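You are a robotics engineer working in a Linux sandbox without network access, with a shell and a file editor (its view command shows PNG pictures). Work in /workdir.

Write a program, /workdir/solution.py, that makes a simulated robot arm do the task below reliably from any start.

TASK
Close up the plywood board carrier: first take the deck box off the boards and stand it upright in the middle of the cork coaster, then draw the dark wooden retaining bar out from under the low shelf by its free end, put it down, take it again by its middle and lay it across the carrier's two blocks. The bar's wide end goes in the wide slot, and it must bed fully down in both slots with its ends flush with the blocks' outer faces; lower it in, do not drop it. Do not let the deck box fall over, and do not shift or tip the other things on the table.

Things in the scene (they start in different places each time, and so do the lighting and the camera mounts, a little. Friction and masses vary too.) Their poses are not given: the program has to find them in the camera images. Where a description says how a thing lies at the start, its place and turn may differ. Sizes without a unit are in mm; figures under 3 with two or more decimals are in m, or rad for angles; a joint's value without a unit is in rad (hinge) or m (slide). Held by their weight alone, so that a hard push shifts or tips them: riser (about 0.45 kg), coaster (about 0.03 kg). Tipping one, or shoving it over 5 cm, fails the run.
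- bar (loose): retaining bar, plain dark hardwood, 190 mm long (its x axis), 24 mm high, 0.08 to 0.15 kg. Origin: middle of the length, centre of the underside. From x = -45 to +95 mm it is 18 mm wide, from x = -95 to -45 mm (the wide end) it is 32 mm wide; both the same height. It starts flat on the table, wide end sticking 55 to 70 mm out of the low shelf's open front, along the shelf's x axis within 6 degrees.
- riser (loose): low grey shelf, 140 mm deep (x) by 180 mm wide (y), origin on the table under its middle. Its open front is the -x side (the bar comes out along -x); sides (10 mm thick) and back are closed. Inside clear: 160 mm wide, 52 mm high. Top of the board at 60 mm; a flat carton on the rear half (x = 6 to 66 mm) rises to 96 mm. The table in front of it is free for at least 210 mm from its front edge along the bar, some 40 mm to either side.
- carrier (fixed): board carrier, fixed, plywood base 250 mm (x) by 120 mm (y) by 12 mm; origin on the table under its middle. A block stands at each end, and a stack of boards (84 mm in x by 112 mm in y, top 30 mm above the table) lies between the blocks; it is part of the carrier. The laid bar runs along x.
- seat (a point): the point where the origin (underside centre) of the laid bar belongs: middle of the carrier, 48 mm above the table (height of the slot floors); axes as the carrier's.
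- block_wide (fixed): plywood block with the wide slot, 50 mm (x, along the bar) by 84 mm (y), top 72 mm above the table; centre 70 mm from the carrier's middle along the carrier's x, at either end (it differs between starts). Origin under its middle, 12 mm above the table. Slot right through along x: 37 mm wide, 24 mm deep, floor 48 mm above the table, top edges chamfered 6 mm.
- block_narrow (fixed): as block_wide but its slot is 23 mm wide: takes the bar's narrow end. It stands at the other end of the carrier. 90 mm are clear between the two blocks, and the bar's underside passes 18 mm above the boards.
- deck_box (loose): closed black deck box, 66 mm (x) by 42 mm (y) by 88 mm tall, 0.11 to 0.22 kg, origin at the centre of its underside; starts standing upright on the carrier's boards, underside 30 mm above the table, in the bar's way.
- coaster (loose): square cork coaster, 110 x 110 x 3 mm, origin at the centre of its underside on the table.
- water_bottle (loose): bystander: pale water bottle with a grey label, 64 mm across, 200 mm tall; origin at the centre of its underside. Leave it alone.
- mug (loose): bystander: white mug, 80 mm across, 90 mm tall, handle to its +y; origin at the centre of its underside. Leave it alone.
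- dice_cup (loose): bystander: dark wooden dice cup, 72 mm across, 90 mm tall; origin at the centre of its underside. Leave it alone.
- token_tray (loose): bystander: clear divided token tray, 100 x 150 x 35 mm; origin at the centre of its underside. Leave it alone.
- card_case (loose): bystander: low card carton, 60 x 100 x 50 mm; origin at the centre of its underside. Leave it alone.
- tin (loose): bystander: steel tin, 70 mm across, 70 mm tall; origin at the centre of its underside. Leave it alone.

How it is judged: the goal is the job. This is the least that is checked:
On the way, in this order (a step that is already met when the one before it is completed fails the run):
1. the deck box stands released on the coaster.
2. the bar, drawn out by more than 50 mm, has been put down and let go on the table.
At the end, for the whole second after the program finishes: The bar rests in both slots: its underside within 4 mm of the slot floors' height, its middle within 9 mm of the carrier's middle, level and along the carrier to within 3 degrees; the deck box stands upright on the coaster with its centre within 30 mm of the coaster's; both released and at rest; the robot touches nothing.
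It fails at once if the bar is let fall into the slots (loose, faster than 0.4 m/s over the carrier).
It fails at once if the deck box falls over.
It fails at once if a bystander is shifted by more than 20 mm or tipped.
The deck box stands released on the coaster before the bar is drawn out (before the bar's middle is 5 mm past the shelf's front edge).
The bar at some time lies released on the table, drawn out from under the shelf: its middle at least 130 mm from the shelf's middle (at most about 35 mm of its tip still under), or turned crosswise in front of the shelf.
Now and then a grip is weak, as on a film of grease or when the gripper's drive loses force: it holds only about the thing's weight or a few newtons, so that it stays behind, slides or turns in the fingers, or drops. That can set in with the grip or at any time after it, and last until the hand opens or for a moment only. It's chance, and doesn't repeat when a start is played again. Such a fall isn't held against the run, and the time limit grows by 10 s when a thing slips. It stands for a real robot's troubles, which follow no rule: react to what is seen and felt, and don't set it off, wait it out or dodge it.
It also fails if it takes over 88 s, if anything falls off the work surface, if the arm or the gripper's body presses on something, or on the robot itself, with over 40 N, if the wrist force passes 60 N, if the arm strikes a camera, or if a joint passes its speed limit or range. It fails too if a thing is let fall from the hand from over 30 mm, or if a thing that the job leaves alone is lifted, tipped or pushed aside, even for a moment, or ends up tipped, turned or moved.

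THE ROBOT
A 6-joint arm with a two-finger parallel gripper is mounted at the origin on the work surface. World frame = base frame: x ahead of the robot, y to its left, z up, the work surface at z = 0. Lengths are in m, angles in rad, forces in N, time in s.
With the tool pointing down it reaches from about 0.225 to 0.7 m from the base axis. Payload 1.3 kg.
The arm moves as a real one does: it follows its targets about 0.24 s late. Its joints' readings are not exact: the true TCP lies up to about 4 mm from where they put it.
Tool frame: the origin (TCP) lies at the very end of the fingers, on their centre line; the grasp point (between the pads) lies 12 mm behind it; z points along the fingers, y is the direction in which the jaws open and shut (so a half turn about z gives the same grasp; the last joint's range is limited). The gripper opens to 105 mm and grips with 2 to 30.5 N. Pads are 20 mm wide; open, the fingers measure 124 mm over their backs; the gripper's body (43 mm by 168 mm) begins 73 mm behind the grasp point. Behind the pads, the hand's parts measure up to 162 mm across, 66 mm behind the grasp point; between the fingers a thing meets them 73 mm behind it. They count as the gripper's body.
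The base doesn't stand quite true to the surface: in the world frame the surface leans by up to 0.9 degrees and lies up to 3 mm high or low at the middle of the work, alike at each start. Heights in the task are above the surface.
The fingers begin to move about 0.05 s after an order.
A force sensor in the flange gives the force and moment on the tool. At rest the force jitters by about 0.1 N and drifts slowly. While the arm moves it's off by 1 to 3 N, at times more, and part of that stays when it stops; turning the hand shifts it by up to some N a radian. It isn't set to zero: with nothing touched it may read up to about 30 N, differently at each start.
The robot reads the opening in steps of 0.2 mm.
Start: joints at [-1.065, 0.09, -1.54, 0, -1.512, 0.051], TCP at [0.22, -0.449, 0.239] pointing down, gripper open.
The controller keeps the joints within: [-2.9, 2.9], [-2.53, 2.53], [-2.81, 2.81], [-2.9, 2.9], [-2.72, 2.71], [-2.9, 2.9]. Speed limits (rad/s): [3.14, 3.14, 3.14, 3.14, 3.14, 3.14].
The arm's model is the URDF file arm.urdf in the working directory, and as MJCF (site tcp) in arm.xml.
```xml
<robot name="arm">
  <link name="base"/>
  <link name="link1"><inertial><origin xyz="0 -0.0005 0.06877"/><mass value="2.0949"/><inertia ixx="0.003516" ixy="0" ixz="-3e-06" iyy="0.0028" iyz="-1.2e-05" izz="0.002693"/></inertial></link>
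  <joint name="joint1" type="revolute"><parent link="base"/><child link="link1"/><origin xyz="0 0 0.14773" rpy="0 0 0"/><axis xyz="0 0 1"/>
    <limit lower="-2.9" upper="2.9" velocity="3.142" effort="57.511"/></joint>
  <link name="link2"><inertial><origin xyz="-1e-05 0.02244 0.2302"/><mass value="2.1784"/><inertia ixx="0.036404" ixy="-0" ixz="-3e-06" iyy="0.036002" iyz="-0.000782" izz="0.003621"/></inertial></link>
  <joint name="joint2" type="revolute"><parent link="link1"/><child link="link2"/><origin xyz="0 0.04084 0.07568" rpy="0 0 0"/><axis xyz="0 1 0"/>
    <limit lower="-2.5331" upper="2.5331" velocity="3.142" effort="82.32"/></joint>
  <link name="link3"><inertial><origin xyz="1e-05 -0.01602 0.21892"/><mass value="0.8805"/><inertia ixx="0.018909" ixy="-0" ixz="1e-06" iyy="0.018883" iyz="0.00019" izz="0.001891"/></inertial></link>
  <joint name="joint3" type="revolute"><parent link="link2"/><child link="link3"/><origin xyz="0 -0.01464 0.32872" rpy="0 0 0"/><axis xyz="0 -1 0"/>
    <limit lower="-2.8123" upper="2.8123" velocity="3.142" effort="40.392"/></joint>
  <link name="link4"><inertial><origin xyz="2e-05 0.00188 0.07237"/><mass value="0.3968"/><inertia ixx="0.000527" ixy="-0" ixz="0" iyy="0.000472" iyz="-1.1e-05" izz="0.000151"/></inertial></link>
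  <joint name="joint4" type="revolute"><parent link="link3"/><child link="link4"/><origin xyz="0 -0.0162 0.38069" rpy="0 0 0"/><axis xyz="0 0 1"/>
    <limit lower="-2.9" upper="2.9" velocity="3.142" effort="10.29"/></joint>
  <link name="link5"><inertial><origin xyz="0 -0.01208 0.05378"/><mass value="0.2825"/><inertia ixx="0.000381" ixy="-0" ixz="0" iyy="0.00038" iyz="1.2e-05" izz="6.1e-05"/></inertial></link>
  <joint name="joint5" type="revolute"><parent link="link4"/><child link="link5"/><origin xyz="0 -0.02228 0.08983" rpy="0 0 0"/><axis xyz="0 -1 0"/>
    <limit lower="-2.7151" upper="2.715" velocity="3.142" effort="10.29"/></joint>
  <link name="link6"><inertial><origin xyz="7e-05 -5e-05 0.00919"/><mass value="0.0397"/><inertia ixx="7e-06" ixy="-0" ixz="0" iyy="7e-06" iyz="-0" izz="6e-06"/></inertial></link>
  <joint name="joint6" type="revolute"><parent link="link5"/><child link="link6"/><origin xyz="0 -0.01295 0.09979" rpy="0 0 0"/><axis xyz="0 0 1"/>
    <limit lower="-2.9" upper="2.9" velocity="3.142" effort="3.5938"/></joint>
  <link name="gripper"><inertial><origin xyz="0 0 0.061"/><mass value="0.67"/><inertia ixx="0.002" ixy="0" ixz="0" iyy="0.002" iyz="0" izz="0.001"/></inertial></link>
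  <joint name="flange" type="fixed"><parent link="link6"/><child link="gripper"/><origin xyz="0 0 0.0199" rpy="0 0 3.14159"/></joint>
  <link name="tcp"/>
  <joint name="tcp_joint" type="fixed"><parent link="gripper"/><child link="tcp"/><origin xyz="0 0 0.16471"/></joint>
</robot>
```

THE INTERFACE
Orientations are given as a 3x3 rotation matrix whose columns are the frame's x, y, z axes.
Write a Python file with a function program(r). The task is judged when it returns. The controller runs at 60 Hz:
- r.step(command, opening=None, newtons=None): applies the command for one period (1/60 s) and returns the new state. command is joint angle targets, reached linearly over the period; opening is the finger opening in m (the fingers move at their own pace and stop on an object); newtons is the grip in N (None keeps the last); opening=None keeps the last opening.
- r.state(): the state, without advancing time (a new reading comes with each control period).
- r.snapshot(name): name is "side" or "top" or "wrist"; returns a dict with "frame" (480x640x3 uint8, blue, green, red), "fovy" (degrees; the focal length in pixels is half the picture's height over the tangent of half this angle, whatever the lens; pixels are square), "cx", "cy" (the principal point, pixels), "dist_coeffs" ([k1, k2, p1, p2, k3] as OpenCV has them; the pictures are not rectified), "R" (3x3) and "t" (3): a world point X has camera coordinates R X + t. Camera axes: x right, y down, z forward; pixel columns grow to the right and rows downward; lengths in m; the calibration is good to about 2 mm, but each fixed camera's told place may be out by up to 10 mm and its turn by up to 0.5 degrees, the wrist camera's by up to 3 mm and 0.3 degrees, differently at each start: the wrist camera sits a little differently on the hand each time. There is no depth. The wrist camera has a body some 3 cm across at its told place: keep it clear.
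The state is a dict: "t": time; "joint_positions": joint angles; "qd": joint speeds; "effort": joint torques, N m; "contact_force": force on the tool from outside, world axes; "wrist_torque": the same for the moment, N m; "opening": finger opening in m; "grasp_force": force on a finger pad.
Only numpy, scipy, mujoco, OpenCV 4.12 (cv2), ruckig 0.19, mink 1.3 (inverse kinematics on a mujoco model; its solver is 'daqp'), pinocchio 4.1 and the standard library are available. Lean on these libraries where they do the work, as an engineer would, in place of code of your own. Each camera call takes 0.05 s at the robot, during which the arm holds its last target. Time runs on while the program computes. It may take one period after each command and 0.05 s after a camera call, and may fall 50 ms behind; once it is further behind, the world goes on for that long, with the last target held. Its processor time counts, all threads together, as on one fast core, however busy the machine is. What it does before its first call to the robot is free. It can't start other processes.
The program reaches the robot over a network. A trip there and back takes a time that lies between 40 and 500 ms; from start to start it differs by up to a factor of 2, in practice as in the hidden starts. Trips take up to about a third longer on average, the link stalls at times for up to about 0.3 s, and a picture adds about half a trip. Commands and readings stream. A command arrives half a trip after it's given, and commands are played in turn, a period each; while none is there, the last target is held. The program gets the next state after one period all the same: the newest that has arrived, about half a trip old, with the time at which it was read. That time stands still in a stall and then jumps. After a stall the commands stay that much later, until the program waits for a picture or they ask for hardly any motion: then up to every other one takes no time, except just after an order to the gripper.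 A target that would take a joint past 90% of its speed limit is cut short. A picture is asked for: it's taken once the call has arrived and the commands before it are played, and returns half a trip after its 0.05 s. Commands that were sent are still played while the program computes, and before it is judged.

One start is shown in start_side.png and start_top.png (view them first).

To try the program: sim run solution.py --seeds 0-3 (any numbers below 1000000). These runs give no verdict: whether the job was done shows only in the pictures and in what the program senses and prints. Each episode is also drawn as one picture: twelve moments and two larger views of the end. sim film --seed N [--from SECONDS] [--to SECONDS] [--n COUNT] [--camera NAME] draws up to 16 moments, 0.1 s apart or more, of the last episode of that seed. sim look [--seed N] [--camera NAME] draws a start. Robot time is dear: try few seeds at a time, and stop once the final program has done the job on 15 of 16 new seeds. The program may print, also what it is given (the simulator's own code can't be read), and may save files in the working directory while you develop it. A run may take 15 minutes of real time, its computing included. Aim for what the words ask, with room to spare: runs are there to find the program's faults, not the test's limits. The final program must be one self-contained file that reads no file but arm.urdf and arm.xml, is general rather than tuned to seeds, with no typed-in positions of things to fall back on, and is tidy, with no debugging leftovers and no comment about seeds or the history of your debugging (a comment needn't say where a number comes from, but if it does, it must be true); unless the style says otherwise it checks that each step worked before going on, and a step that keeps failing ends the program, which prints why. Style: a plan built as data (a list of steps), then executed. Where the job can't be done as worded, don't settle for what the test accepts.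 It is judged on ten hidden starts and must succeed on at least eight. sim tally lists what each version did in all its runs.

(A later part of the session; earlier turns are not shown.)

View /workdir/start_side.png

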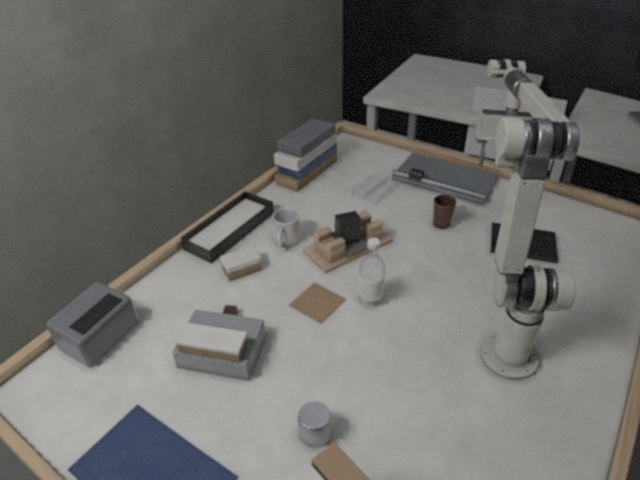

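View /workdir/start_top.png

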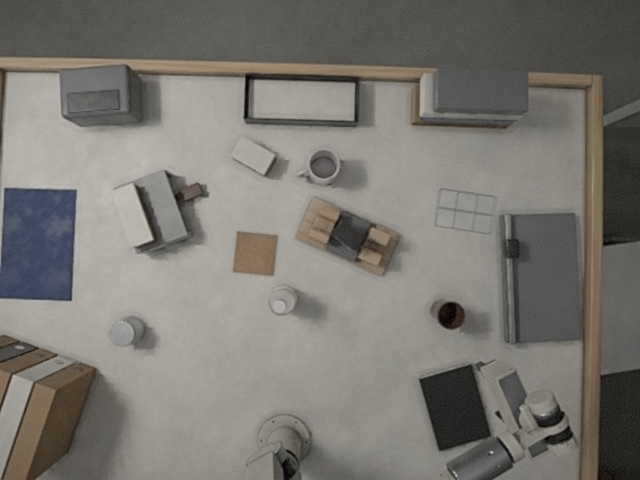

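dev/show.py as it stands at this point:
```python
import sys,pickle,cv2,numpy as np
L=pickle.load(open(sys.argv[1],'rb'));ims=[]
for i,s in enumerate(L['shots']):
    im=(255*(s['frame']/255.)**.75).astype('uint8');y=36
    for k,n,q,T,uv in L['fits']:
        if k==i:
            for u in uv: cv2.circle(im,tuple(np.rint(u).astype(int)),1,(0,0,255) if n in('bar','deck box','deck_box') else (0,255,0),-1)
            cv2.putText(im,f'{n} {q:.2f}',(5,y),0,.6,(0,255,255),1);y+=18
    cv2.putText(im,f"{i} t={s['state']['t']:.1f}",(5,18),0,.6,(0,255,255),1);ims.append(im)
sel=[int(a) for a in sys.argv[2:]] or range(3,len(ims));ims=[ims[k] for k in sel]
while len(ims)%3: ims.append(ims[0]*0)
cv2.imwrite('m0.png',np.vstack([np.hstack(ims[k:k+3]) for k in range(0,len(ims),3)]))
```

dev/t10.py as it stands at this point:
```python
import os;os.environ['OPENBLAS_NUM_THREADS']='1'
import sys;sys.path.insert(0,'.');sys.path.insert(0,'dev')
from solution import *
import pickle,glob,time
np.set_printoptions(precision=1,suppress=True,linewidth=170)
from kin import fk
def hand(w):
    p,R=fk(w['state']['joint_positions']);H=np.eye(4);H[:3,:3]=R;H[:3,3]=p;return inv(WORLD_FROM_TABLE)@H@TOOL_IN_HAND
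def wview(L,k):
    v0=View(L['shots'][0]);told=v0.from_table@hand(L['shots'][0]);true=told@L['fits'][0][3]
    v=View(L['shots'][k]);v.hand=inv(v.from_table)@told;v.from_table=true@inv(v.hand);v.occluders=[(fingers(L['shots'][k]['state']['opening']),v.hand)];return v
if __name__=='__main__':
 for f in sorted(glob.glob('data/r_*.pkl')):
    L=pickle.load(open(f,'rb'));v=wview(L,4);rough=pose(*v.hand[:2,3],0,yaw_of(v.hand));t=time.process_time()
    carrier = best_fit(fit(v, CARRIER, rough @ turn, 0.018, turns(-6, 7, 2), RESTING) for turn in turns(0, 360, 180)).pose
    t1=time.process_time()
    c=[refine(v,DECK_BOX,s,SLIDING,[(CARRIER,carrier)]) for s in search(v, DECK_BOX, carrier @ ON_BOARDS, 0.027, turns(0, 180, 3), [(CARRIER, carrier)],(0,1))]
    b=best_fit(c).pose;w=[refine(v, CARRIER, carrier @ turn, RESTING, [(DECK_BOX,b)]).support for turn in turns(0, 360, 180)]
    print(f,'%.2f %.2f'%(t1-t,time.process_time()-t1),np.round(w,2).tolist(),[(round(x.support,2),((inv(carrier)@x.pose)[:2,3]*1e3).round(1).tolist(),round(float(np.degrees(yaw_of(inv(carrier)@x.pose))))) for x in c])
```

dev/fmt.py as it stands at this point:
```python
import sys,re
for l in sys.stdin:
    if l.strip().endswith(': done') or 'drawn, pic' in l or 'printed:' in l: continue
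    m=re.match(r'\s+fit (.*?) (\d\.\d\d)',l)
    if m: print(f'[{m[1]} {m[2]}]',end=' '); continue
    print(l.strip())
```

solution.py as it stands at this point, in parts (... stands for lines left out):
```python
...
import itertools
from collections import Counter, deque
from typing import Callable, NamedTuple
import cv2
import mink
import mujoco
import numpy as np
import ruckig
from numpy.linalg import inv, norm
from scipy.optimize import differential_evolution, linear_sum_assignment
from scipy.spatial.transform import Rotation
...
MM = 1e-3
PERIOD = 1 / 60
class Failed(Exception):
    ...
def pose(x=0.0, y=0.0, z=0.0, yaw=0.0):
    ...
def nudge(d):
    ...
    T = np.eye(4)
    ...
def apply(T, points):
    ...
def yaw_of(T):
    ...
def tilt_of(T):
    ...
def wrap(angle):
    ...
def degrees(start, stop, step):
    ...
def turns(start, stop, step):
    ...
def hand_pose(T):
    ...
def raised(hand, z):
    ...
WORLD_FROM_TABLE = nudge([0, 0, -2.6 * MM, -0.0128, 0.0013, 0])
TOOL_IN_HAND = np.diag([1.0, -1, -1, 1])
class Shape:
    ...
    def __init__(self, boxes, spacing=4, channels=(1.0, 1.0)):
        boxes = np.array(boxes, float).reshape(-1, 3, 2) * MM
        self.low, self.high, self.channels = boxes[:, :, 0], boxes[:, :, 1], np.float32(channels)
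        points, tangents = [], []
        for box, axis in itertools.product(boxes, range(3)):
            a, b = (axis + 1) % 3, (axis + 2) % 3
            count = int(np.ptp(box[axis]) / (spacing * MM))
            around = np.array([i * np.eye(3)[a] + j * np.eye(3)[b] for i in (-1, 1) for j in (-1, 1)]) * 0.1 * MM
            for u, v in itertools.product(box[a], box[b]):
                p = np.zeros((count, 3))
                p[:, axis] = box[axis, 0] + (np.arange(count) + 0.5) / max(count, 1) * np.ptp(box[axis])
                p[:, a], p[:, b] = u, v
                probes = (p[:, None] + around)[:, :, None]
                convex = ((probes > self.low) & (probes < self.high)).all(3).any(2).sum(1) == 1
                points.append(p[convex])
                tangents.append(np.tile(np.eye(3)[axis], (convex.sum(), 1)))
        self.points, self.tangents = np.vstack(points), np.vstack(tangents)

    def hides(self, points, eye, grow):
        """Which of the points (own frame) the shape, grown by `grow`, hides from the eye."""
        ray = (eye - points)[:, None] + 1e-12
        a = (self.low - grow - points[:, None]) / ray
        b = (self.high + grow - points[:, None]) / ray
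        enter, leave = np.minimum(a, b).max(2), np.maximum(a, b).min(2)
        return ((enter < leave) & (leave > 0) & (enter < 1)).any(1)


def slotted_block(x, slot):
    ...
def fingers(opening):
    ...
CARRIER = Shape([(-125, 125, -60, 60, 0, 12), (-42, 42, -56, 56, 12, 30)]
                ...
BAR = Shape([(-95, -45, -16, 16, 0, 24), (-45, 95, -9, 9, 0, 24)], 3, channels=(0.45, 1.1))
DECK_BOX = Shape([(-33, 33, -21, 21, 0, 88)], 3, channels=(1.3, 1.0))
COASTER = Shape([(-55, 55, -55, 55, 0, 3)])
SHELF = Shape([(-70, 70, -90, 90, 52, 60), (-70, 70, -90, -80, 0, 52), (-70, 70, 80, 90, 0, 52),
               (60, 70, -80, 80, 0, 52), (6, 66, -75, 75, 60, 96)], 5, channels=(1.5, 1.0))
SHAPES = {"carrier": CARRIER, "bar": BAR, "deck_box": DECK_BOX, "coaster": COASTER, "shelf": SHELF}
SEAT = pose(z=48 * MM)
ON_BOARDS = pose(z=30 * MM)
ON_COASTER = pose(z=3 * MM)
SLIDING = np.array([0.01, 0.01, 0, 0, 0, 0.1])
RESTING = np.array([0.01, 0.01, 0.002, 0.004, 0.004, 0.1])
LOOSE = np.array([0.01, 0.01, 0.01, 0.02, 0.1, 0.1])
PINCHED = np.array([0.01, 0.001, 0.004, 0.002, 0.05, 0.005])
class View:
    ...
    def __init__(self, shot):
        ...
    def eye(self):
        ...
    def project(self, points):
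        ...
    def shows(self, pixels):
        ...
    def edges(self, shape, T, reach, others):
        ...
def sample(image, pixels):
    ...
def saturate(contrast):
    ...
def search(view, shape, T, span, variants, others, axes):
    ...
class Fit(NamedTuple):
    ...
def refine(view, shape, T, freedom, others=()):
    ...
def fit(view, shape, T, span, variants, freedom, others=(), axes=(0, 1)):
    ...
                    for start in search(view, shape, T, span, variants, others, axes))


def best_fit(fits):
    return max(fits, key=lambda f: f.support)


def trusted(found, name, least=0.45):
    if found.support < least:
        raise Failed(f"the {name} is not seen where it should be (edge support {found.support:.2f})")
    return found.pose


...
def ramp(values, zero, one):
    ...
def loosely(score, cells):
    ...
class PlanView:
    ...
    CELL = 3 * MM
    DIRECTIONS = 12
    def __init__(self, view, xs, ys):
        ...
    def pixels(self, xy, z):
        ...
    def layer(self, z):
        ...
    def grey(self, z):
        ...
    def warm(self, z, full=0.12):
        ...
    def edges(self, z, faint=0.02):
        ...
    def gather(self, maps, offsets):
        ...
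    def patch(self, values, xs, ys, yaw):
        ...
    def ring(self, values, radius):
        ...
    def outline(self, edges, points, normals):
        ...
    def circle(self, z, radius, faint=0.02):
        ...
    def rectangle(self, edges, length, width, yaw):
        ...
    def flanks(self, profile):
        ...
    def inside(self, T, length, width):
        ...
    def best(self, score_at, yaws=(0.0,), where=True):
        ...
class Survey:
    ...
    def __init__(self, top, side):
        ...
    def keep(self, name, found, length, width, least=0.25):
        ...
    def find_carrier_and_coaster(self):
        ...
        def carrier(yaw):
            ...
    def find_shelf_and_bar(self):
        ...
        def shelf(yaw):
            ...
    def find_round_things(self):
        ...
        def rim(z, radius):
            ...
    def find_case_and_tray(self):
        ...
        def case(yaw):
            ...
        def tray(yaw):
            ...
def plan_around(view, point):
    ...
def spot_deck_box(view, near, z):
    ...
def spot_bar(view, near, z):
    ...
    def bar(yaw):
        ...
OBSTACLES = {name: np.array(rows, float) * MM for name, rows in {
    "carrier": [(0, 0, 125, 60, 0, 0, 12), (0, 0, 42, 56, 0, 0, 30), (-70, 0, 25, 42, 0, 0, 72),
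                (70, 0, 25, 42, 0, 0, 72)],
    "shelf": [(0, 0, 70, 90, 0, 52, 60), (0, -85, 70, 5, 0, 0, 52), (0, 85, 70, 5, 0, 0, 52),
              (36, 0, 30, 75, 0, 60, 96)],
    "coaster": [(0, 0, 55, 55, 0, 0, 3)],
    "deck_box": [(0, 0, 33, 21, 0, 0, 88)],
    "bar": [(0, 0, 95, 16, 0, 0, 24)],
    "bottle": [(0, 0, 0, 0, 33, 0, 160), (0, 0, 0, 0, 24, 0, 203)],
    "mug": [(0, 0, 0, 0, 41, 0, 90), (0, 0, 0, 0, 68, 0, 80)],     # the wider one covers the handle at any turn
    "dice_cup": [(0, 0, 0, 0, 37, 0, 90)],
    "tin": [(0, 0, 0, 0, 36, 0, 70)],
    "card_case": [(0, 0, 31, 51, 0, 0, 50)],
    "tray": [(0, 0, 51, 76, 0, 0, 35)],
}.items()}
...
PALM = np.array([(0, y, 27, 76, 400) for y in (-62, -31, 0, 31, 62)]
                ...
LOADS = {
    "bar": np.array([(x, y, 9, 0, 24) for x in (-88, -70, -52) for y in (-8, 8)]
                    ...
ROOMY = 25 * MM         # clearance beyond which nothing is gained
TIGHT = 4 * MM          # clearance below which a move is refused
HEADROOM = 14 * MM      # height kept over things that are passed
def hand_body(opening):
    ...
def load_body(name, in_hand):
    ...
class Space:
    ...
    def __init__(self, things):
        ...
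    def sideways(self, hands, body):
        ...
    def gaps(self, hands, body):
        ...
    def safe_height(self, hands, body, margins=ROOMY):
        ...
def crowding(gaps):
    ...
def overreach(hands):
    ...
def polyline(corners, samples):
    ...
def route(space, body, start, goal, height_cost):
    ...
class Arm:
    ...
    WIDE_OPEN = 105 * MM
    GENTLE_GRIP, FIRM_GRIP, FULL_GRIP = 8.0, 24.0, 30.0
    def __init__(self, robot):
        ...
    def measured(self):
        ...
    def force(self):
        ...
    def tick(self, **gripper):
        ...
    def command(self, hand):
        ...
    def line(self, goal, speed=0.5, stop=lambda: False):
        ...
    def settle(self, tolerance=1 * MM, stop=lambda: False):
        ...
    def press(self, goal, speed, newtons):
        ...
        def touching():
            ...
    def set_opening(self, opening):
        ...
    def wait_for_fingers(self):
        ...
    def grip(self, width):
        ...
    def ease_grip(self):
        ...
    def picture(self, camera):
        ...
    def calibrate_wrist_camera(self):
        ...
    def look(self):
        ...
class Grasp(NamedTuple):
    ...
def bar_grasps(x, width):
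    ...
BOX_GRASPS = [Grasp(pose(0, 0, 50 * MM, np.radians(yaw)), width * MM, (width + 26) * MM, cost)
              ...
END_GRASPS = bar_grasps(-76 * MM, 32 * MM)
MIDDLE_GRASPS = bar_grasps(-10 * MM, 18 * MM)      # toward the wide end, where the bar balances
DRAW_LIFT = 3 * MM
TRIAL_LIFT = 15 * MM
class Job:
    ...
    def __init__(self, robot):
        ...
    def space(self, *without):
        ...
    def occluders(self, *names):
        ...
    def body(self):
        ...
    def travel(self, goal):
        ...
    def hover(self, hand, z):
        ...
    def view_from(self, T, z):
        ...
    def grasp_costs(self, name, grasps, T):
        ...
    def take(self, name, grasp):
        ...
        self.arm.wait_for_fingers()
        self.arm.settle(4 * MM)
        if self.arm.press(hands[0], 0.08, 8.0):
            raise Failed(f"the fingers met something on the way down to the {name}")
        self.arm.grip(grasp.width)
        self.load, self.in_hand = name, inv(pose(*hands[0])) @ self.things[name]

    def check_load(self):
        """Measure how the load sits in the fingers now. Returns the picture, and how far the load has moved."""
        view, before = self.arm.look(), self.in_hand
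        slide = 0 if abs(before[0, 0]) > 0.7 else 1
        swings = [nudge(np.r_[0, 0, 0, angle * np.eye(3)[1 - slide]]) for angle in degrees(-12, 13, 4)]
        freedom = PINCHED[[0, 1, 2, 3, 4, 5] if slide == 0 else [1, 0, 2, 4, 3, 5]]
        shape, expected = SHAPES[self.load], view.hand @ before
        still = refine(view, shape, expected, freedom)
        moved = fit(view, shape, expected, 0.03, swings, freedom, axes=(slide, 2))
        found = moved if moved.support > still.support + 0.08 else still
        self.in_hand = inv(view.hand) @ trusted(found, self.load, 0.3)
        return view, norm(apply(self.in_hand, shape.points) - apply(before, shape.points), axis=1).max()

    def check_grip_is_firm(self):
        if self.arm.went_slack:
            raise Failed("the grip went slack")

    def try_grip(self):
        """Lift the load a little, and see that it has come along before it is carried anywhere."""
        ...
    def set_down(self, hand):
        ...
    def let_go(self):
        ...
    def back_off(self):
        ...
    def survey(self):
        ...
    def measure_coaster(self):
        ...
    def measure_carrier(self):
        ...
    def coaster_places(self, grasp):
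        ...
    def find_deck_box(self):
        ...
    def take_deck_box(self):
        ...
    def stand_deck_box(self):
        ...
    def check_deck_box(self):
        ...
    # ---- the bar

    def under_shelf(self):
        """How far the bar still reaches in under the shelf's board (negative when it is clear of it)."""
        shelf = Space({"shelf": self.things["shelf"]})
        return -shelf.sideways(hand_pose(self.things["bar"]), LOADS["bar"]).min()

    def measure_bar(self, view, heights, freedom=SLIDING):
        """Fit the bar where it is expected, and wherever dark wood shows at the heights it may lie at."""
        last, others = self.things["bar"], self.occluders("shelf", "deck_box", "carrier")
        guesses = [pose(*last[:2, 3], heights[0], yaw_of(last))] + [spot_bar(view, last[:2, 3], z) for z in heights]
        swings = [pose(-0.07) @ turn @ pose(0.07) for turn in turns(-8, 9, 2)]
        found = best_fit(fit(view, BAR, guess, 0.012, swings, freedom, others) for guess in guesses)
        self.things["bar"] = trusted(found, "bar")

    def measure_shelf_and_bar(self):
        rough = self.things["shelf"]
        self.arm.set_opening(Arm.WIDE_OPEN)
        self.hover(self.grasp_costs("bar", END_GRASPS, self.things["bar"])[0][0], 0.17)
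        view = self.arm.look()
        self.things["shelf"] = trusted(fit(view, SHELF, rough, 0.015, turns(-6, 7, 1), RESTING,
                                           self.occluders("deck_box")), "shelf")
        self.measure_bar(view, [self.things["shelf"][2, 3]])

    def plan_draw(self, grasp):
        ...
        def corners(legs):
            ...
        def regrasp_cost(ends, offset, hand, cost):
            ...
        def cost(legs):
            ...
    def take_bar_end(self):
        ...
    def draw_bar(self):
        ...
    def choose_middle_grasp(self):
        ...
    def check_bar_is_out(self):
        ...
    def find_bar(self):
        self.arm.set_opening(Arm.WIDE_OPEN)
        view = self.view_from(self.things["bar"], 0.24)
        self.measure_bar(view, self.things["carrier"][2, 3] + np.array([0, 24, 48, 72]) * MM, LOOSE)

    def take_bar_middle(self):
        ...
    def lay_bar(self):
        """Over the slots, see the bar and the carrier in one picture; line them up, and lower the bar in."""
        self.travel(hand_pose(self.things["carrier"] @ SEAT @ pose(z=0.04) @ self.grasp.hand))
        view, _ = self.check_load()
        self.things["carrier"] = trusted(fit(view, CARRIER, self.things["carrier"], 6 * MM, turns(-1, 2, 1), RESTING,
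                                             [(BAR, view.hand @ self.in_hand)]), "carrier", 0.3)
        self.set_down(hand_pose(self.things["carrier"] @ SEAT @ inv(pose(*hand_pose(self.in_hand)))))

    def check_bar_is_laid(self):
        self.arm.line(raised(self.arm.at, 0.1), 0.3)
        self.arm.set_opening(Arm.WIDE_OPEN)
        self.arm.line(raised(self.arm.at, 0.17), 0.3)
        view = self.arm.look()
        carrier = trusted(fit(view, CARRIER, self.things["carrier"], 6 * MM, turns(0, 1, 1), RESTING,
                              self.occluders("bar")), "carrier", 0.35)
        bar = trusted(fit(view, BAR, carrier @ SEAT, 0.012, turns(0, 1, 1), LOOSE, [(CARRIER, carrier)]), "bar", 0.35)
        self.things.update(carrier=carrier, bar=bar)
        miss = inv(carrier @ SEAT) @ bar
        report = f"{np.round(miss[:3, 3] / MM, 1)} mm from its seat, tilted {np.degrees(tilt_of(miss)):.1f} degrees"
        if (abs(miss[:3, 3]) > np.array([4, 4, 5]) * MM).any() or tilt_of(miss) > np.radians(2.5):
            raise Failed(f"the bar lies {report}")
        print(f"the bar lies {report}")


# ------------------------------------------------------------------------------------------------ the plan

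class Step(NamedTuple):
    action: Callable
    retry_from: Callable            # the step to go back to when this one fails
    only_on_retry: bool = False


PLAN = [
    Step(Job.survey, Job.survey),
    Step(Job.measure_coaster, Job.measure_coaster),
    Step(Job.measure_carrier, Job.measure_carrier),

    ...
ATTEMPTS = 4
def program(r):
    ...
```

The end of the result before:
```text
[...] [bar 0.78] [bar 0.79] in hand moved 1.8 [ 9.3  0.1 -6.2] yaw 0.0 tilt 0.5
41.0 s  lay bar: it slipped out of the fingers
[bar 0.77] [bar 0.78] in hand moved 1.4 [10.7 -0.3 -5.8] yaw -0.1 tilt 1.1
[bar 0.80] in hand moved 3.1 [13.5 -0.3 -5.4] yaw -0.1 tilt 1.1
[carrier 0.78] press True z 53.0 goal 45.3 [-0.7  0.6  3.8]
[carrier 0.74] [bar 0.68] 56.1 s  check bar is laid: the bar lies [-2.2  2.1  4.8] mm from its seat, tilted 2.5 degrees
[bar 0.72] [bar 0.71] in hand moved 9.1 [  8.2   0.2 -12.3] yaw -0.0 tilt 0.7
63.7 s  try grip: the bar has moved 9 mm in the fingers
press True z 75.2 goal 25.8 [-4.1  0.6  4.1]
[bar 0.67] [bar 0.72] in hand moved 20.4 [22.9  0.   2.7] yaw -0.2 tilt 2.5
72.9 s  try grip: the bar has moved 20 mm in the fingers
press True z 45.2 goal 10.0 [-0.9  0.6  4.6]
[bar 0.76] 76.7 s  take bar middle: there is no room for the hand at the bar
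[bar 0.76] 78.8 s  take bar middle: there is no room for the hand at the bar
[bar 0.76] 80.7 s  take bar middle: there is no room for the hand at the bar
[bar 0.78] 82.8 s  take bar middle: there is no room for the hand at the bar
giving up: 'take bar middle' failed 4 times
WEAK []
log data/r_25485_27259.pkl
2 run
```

```bash
cd /workdir; python dev/show.py data/r_25485_27259.pkl 9 10 11 12 13 14 15 16 17 18 19 20; cp m0.png m1.png; python dev/show.py data/r_25421_24547.pkl 10 11 12; cp m0.png m2.png; python dev/show.py data/r_25468_27258.pkl 9 10 11 12 13 14; grep -A40 "41.0 s" data/o2.txt | grep -v done
```

View /workdir/m1.png

View /workdir/m2.png

View /workdir/m0.png

```text
     41.0 s  lay bar: it slipped out of the fingers
            fit bar 0.77 [541.1 -72.6  -2.4] yaw -83.7 tilt 1.1
            fit bar 0.78 [540.8 -73.5  13.4] yaw -83.8 tilt 1.2
            in hand moved 1.4 [10.7 -0.3 -5.8] yaw -0.1 tilt 1.1
            fit bar 0.80 [ 648.8 -146.7   89. ] yaw -109.0 tilt 1.1
            in hand moved 3.1 [13.5 -0.3 -5.4] yaw -0.1 tilt 1.1
            fit carrier 0.78 [ 650.3 -144.    -0.1] yaw -109.0 tilt 0.4
            press True z 53.0 goal 45.3 [-0.7  0.6  3.8]
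            fit carrier 0.74 [ 650.9 -144.1   -0.1] yaw -108.9 tilt 0.5
            fit bar 0.68 [ 653.2 -142.6   52.7] yaw -109.1 tilt 2.7
     56.1 s  check bar is laid: the bar lies [-2.2  2.1  4.8] mm from its seat, tilted 2.5 degrees
            fit bar 0.72 [ 653.3 -143.2   54.3] yaw -109.1 tilt 2.6
            fit bar 0.71 [ 653.2 -141.2   62.5] yaw -109.1 tilt 0.7
            in hand moved 9.1 [  8.2   0.2 -12.3] yaw -0.0 tilt 0.7
     63.7 s  try grip: the bar has moved 9 mm in the fingers
            press True z 75.2 goal 25.8 [-4.1  0.6  4.1]
            fit bar 0.67 [ 653.2 -135.6   37.8] yaw -108.8 tilt 1.1
            fit bar 0.72 [ 648.9 -147.8   62.1] yaw -109.0 tilt 2.6
            in hand moved 20.4 [22.9  0.   2.7] yaw -0.2 tilt 2.5
     72.9 s  try grip: the bar has moved 20 mm in the fingers
            press True z 45.2 goal 10.0 [-0.9  0.6  4.6]
            fit bar 0.76 [ 665.3 -118.     0.6] yaw -106.8 tilt 0.3
     76.7 s  take bar middle: there is no room for the hand at the bar
            fit bar 0.76 [ 666.  -122.9   -0.4] yaw -105.6 tilt 0.2
     78.8 s  take bar middle: there is no room for the hand at the bar
            fit bar 0.76 [ 661.2 -119.7    0.2] yaw -108.8 tilt 0.2
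     80.7 s  take bar middle: there is no room for the hand at the bar
            fit bar 0.78 [ 661.3 -121.3    0.6] yaw -108.9 tilt 0.4
     82.8 s  take bar middle: there is no room for the hand at the bar
```

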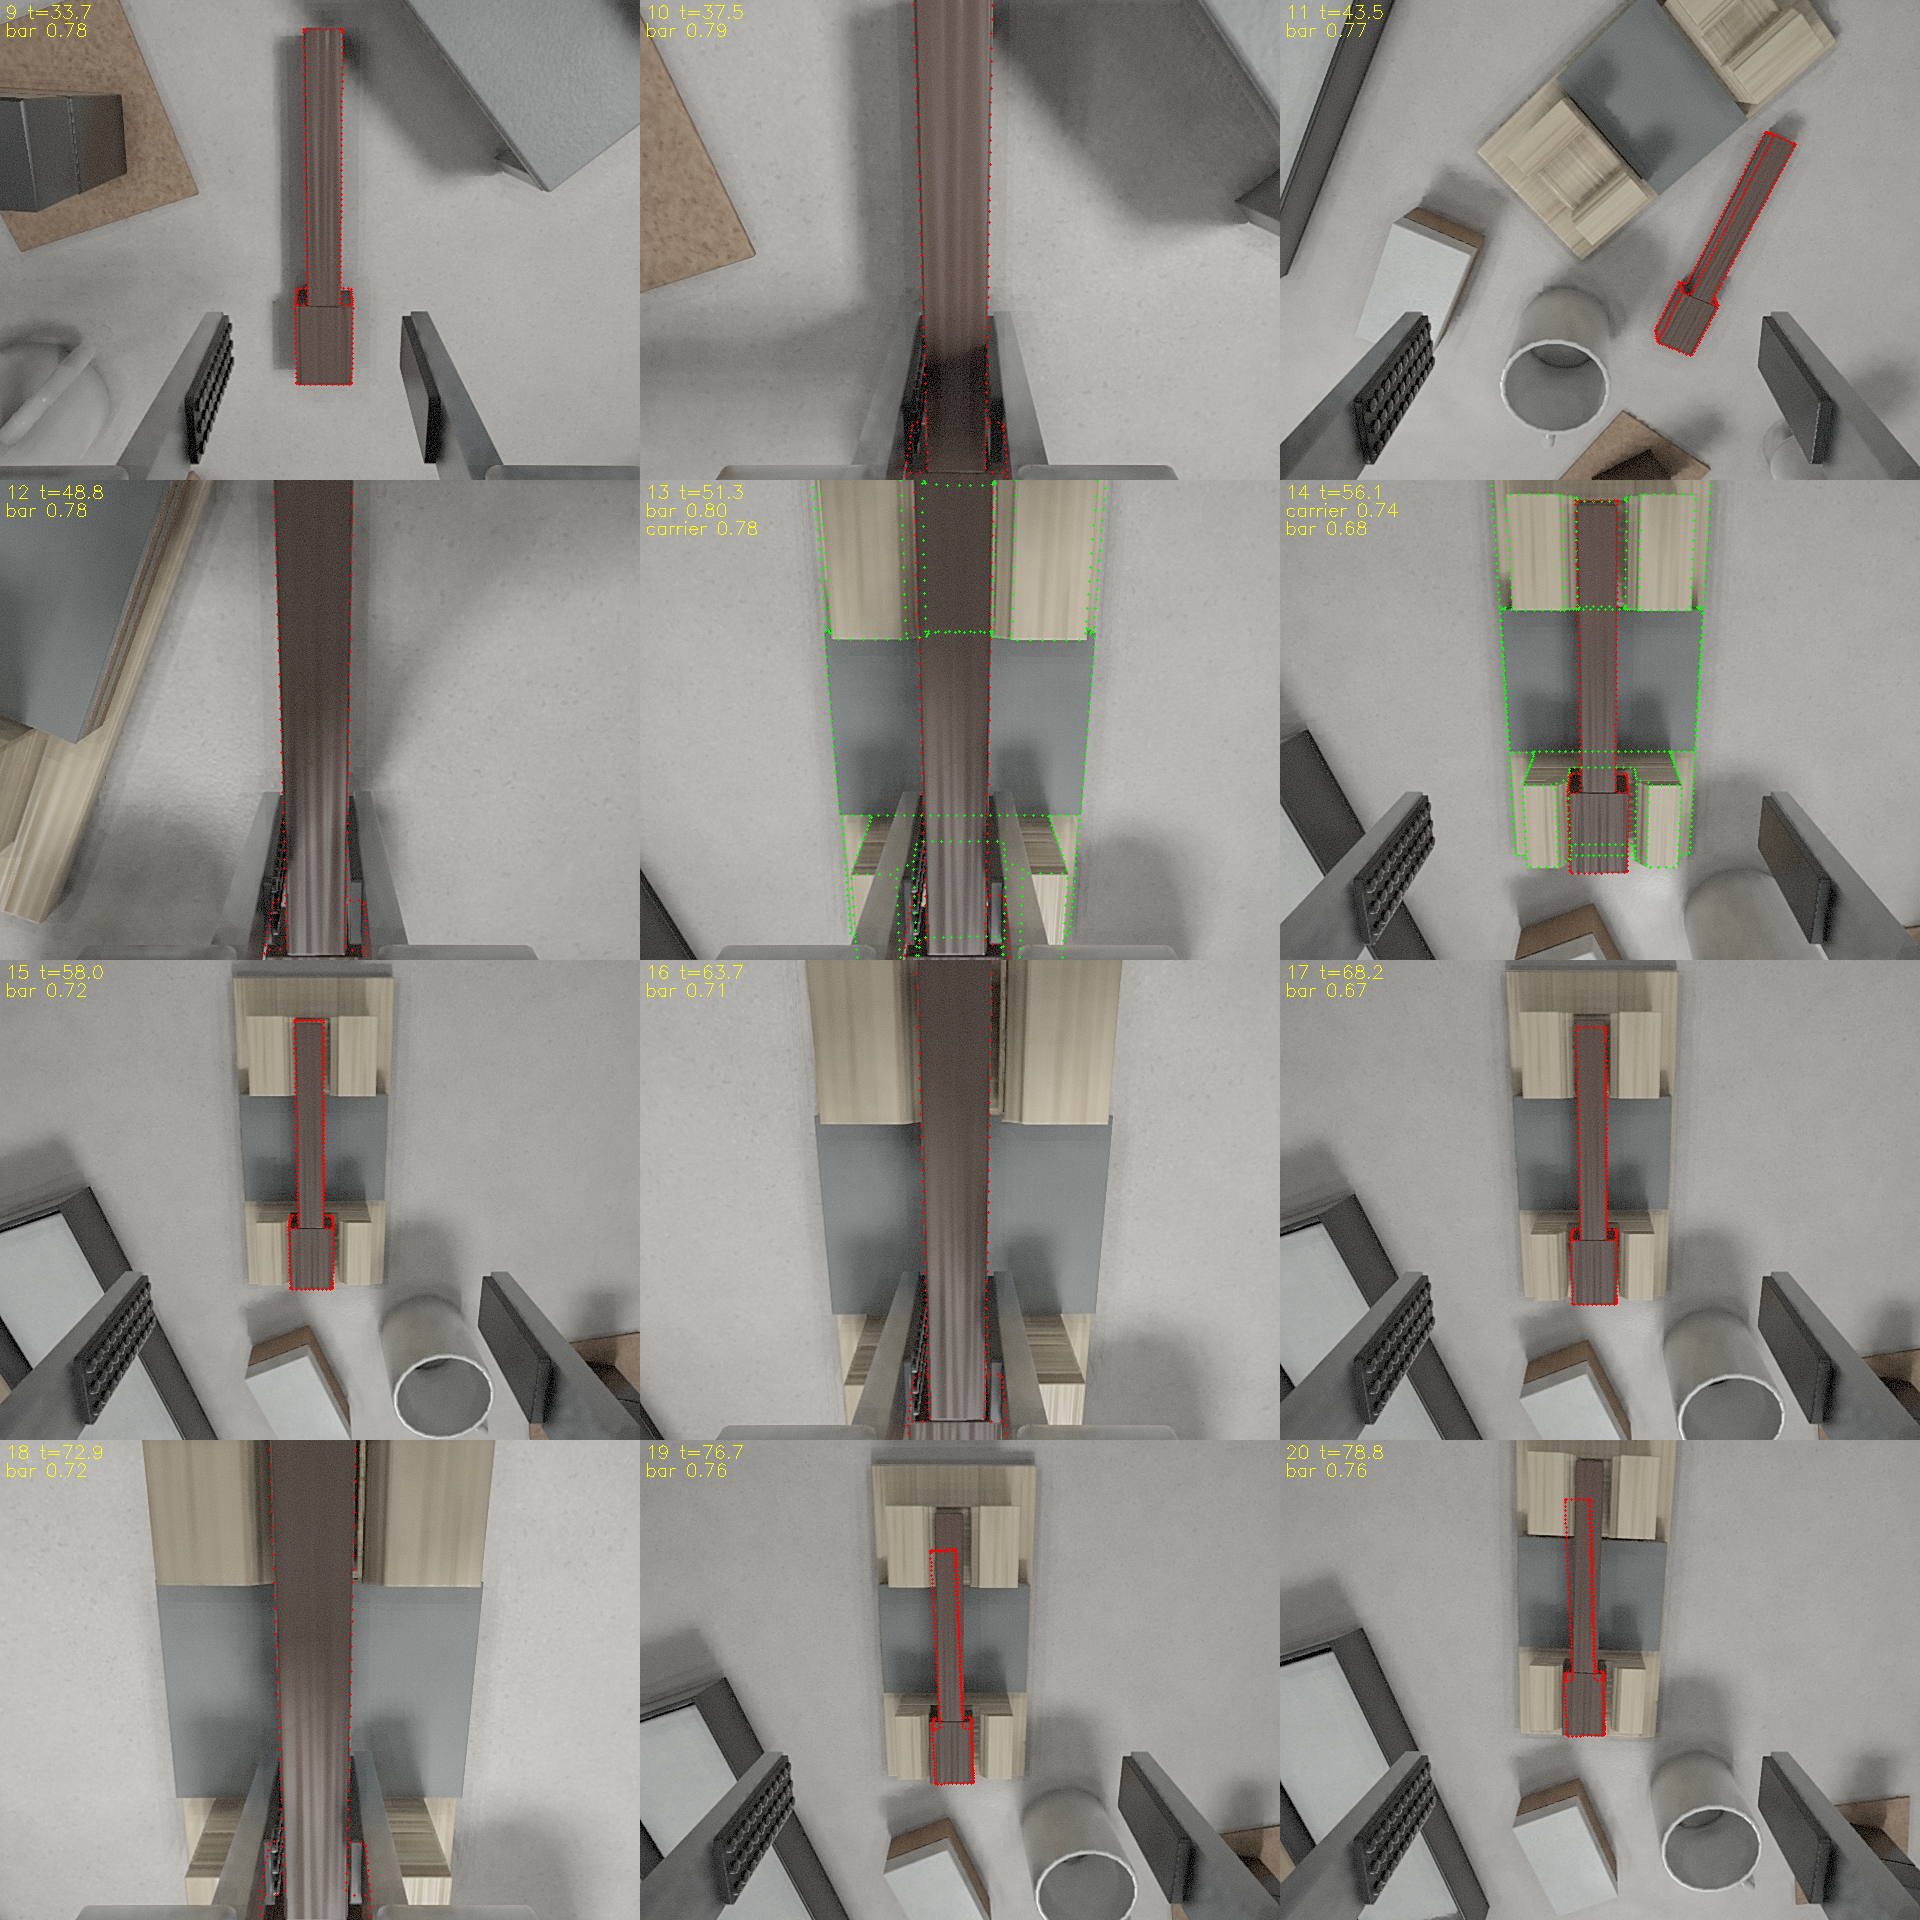

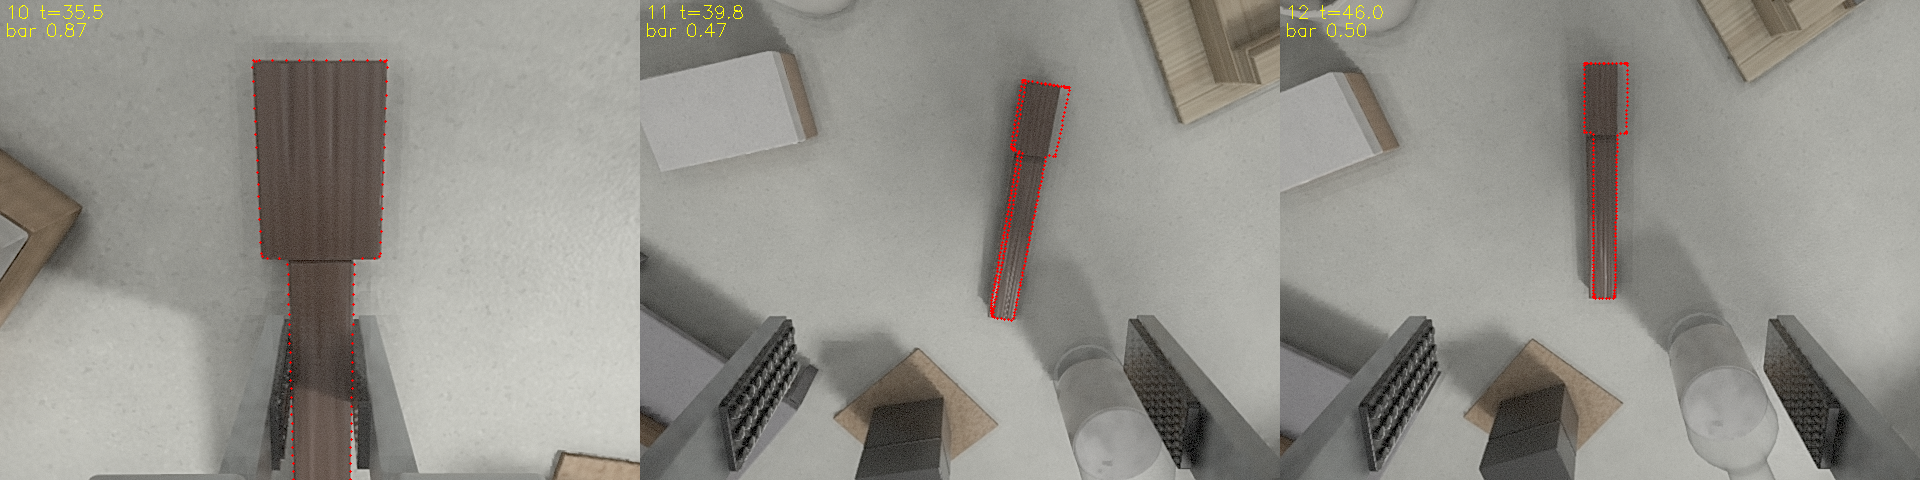

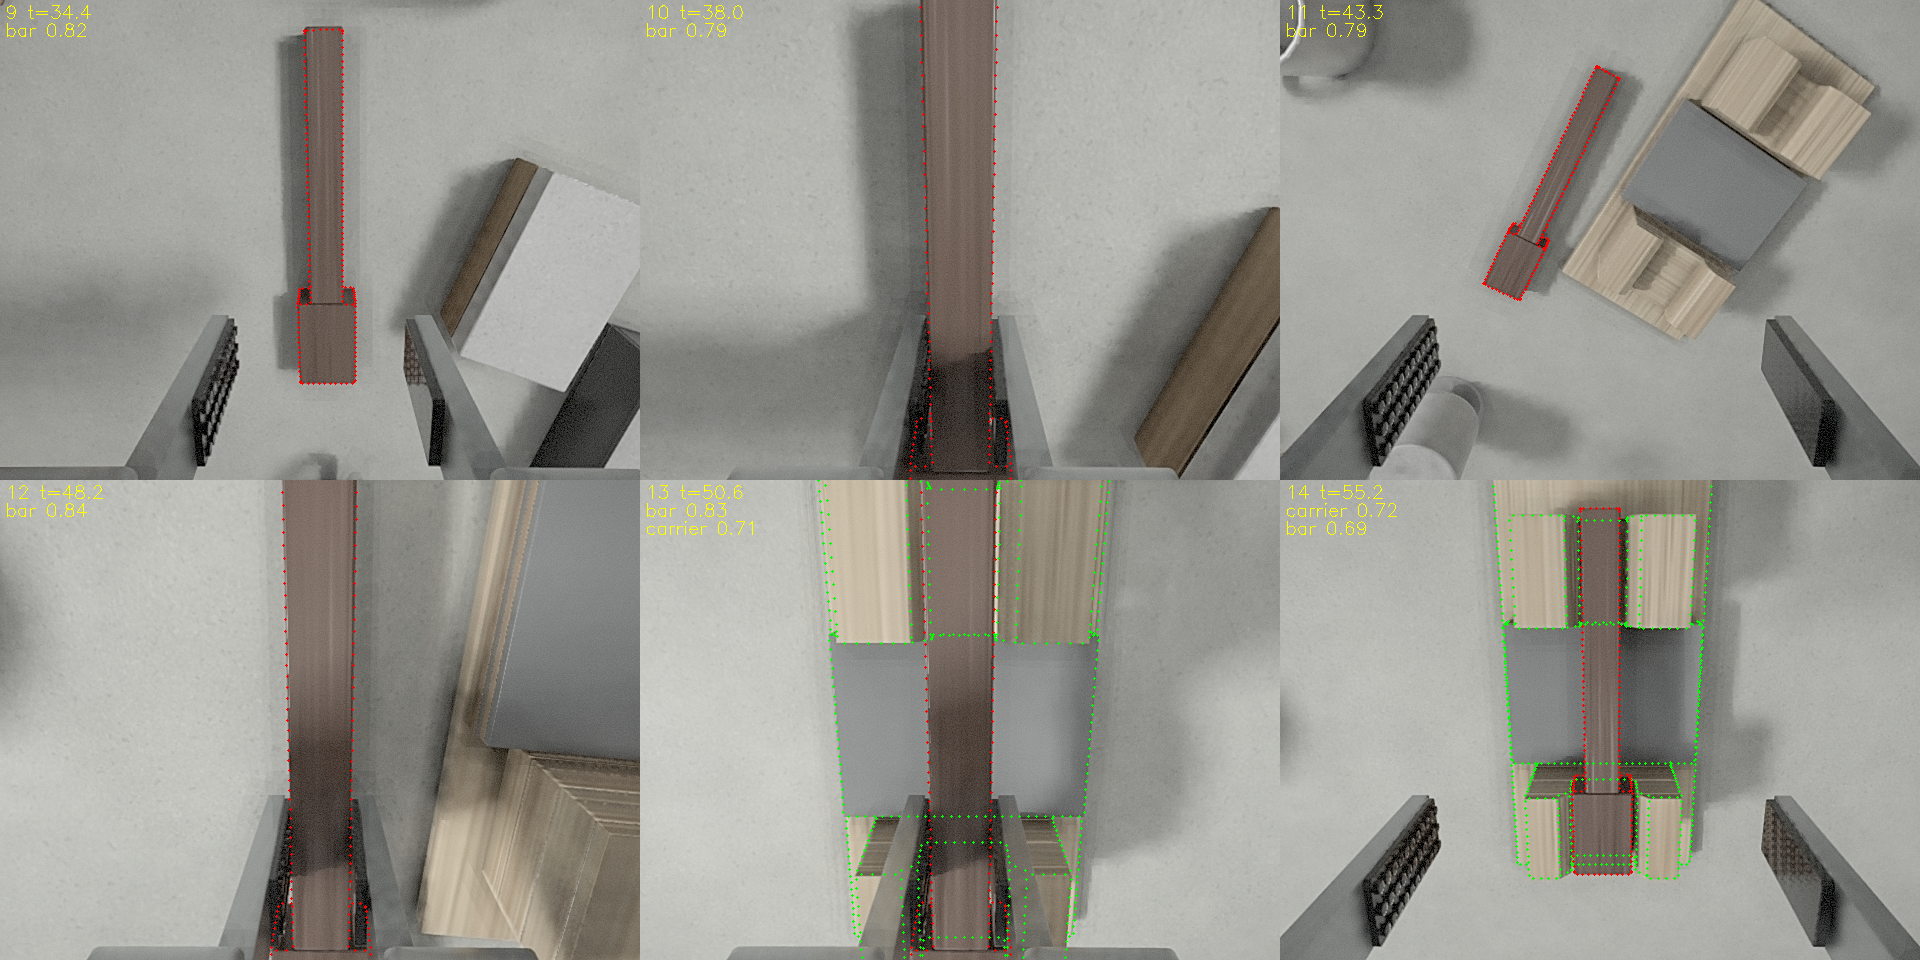

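```bash
cd /workdir; python - <<'E'
s=open('solution.py').read()
def rep(a,b):
    global s
    assert s.count(a)==1,(a,s.count(a)); s=s.replace(a,b)
a=s.index("    def check_load");b=s.index("    def check_grip_is_firm")
s=s[:a]+'''    def check_load(self):
        """Measure how the load sits in the fingers now. Returns the picture, and how far the load has moved."""
        view, before = self.arm.look(), self.in_hand
        shape, expected = SHAPES[self.load], view.hand @ before
        slide = 0 if abs(before[0, 0]) > 0.7 else 1     # the load's axis that lies along the pads
        swings = [nudge(np.r_[0, 0, 0, angle * np.eye(3)[1 - slide]]) for angle in degrees(-12, 13, 4)]
        freedom = PINCHED[[1, 0, 2, 4, 3, 5]] if slide else PINCHED
        no_end_in_view = self.load == "bar" and before[0, 0] > 0
        found = simplest_fit(refine(view, shape, expected, freedom * (0, 1, 0, 1, 0, 1) if no_end_in_view else freedom),
                             fit(view, shape, expected, 0.03, swings, freedom, axes=(slide, 2)))
        self.in_hand = inv(view.hand) @ trusted(found, self.load, 0.35)
        return view, norm(apply(self.in_hand, shape.points) - apply(before, shape.points), axis=1).max()

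'''+s[b:]
rep('''def trusted(''','''def simplest_fit(likely, unlikely):
    """The likely fit, unless the other explains the picture clearly better."""
    return unlikely if unlikely.support > likely.support + 0.12 else likely


def trusted(''')
a=s.index("    def measure_bar(");b=s.index("    def measure_shelf_and_bar")
s=s[:a]+'''    def measure_bar(self, view, heights):
        """Fit the bar where it is expected, and wherever dark wood shows at the heights it may lie at."""
        last, others = self.things["bar"], self.occluders("shelf", "deck_box", "carrier")
        guesses = [pose(*last[:2, 3], heights[0], yaw_of(last))] + [spot_bar(view, last[:2, 3], z) for z in heights]
        swings = [pose(-0.07) @ turn @ pose(0.07) for turn in turns(-8, 9, 2)]
        level = [fit(view, BAR, guess, 0.012, swings, SLIDING, others) for guess in guesses]
        leaning = [refine(view, BAR, found.pose, LOOSE, others) for found in level] if len(heights) > 1 else []

        def best_possible(fits):
            return best_fit([Fit(last, 0.0)] + [found for found in fits if not CARRIER.holds(
                apply(inv(self.things["carrier"]) @ found.pose, BAR.points), 4 * MM).any()])

        self.things["bar"] = trusted(simplest_fit(best_possible(level), best_possible(leaning)), "bar")

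'''+s[b:]
rep("np.array([0, 24, 48, 72]) * MM, LOOSE)","np.array([0, 12, 30, 48, 72]) * MM)")
rep('''    def hides(self''','''    def holds(self, points, depth=0.0):
        """Which of the points (own frame) lie inside one of the boxes, by more than `depth`."""
        return ((points[..., None, :] > self.low + depth) & (points[..., None, :] < self.high - depth)).all(-1).any(-1)

    def hides(self''')
rep('''                probes = (p[:, None] + around)[:, :, None]
                convex = ((probes > self.low) & (probes < self.high)).all(3).any(2).sum(1) == 1
''','''                convex = self.holds(p[:, None] + around).sum(1) == 1
''')
a=s.index("    def check_bar_is_laid");b=s.index("# ------------------------------------------------------------------------------------------------ the plan")
s=s[:a]+'''    def check_bar_is_laid(self):
        """The bar's height is known from where it was felt to rest; its place along the slots from a picture."""
        proud = (self.things["bar"] - self.things["carrier"] @ SEAT)[2, 3]
        self.arm.line(raised(self.arm.at, 0.1), 0.2)
        self.arm.set_opening(Arm.WIDE_OPEN)
        self.arm.line(raised(self.arm.at, 0.17), 0.3)
        view = self.arm.look()
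        carrier = trusted(fit(view, CARRIER, self.things["carrier"], 6 * MM, turns(0, 1, 1), RESTING,
                              self.occluders("bar")), "carrier", 0.35)
        self.things["carrier"] = carrier
        seated = fit(view, BAR, carrier @ SEAT, 0.012, turns(-1, 2, 1), SLIDING, self.occluders("carrier"))
        self.things["bar"] = trusted(seated, "seated bar")
        along, across = (inv(carrier) @ seated.pose)[:2, 3]
        report = f"the bar lies {along / MM:+.1f} mm along, {across / MM:+.1f} across, {proud / MM:+.1f} over its seat"
        if max(abs(along), abs(across)) > 4 * MM or proud > 7 * MM:
            raise Failed(report)
        print(report)


'''+s[b:]
open('solution.py','w').write(s)
E
cat > dev/t12.py <<'E'
import sys;sys.path.insert(0,'dev')
from t10 import *
for f,ks in (('r_25485_27259',(11,15,17,19,20)),('r_25421_24547',(11,12)),('r_25468_27258',(11,))):
    L=pickle.load(open(f'data/{f}.pkl','rb'))
    for k in ks:
        j=Job.__new__(Job);j.things=dict(L['things'][0]);v=wview(L,k);j.things['bar']=pose(*v.hand[:2,3],0,1.);t=time.process_time()
        try: j.measure_bar(v,j.things['carrier'][2,3]+np.array([0,12,30,48,72])*MM);m=inv(j.things['carrier'])@j.things['bar'];print(f,k,m[:3,3]*1e3,np.degrees([yaw_of(m),tilt_of(m)]),time.process_time()-t)
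        except Failed as e: print(f,k,e)
E
python dev/t12.py
cat > dev/inject2.py <<'E'

_cmd=Arm.command;_st={'box':0};_J=[]
_ji=Job.__init__
def _init(s,r): _ji(s,r);_J.append(s)
Job.__init__=_init
def _command(s,hand):
    _cmd(s,hand);j=_J[0]
    if j.load=='deck_box' and not _st['box'] and norm(s.at[:2]-j.things['coaster'][:2,3])<.003 and s.at[2]<.09:
        _st['box']=1;s.line(s.at+(.025,0,-.01,0));s.settle();s.firm=False;s.tick(opening=.0)
        s.held_width=None;s.tick(opening=.08)
        for _ in range(30): s.tick()
        raise Failed('injected drop')
Arm.command=_command
E
(cat solution.py dev/tail.py dev/inject2.py;  echo "
MIDDLE_GRASPS[:]=MIDDLE_GRASPS[1:]") > dev/inj1.py; sim run dev/inj1.py --seeds 48,49 | tee data/o1.txt | python dev/fmt.py
```

```text
r_25485_27259 11 [ -31.9 -126.6    1.1] [25.2  0.5] 0.8276363770000001
r_25485_27259 15 [-4.   2.2 48. ] [-0.   0.5] 0.7306443599999999
r_25485_27259 17 [-4.2 -0.3 48. ] [0.2 0.5] 0.7382382020000002
r_25485_27259 19 [-4.1  2.4 48. ] [0.  0.5] 0.7494854050000002
r_25485_27259 20 [-4.   2.6 48. ] [0.1 0.5] 0.7569167390000002
r_25421_24547 11 the bar is not seen where it should be (edge support 0.41)
r_25421_24547 12 [-263.7  -62.5    0.6] [-125.5    0.4] 0.7727293380000004
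r_25468_27258 11 [-67.1 102.7  -0.4] [5.7 0.4] 0.8033303050000002
seed 48: ran (58.01 s, 3.82 s of it while the program computed)
peaks (forces smoothed over 0.04 s; joint_speed as a share of its limit): {'wrist_N': 6.86, 'joint_speed': 0.59}
[gripper 0.58] carrier 0.89 0.65,-0.15; coaster 0.94 0.49,0.16; shelf 0.63 0.51,0.41; bar 0.93 0.53,0.31; dice_cup 0.81 0.42,-0.43; mug 0.94 0.62,0.06; bottle 0.76 0.37,0.06; tin 0.64 0.31,0.34; card_case 0.72 0.74,0.06; tray 0.77 0.59,-0.44
[coaster 0.96] [deck box 0.83] [carrier 0.73] [deck box 0.83] [deck_box 0.77] in hand moved 5.1 [ -1.3   0.7 -54.3] yaw 179.9 tilt 0.6
16.1 s  stand deck box: injected drop
[upright deck box 0.93] [deck box 0.94] [deck_box 0.85] in hand moved 1.7 [ -0.5   0.3 -51.3] yaw 179.9 tilt 0.2
press True z 50.6 goal 45.8 [-1.7  0.   4.3]
[deck box 0.90] [shelf 0.81] [bar 0.60] draw cost 0.38 clear 24.9 cpu 0.41 [ 59.7 -25.4   0.   25.4 132.3 -67.3   0.   50.4]
press True z 6.9 goal 1.0 [-0.8 -0.4  3.8]
[bar 0.78] [bar 0.79] in hand moved 0.2 [10.   0.2 -7. ] yaw 0.0 tilt 0.0
[bar 0.71] in hand moved 0.2 [10.   0.2 -7. ] yaw -0.0 tilt 0.0
[carrier 0.78] press True z 55.8 goal 47.7 [-0.7  0.4  3.3]
[carrier 0.73] [seated bar 0.72] the bar lies -0.5 mm along, +1.7 across, +0.1 over its seat
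WEAK []
log data/r_25610_30484.pkl
seed 49: ran (54.27 s, 3.59 s of it while the program computed)
peaks (forces smoothed over 0.04 s; joint_speed as a share of its limit): {'wrist_N': 6.28, 'joint_speed': 0.59}
[gripper 0.50] carrier 0.91 0.50,-0.21; coaster 0.97 0.43,0.13; shelf 0.68 0.52,0.36; bar 0.99 0.58,0.28; dice_cup 0.74 0.43,-0.43; mug 0.95 0.75,-0.04; bottle 0.59 0.38,-0.01; tin 0.53 0.27,0.38; card_case 0.63 0.76,0.12; tray 0.88 0.65,-0.44
[coaster 0.95] [deck box 0.65] [carrier 0.69] [deck box 0.71] [deck_box 0.73] in hand moved 4.6 [ -1.5   0.8 -54.1] yaw -179.9 tilt 0.4
15.9 s  stand deck box: injected drop
[upright deck box 0.80] [deck box 0.93] [deck_box 0.87] in hand moved 0.7 [ -0.3  -0.1 -50.6] yaw -180.0 tilt 0.1
press True z 53.2 goal 45.6 [-1.2  0.1  3.7]
[deck box 0.54] [shelf 0.78] [bar 0.64] draw cost 0.26 clear 28.2 cpu 0.18 [  24.9  -78.8    0.    -0.2   57.1 -146.     0.    -0.8]
press True z 5.1 goal 1.0 [-0.9 -0.2  3.9]
[bar 0.78] [bar 0.81] in hand moved 0.2 [10.   0.2 -7. ] yaw 0.0 tilt 0.0
[bar 0.73] in hand moved 0.3 [10.   0.1 -7. ] yaw 0.1 tilt 0.0
[carrier 0.68] press True z 53.7 goal 47.2 [-1.1  1.2  3.7]
[carrier 0.74] [seated bar 0.66] the bar lies +0.3 mm along, -1.1 across, -1.4 over its seat
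WEAK []
log data/r_25611_30485.pkl
2 run
```

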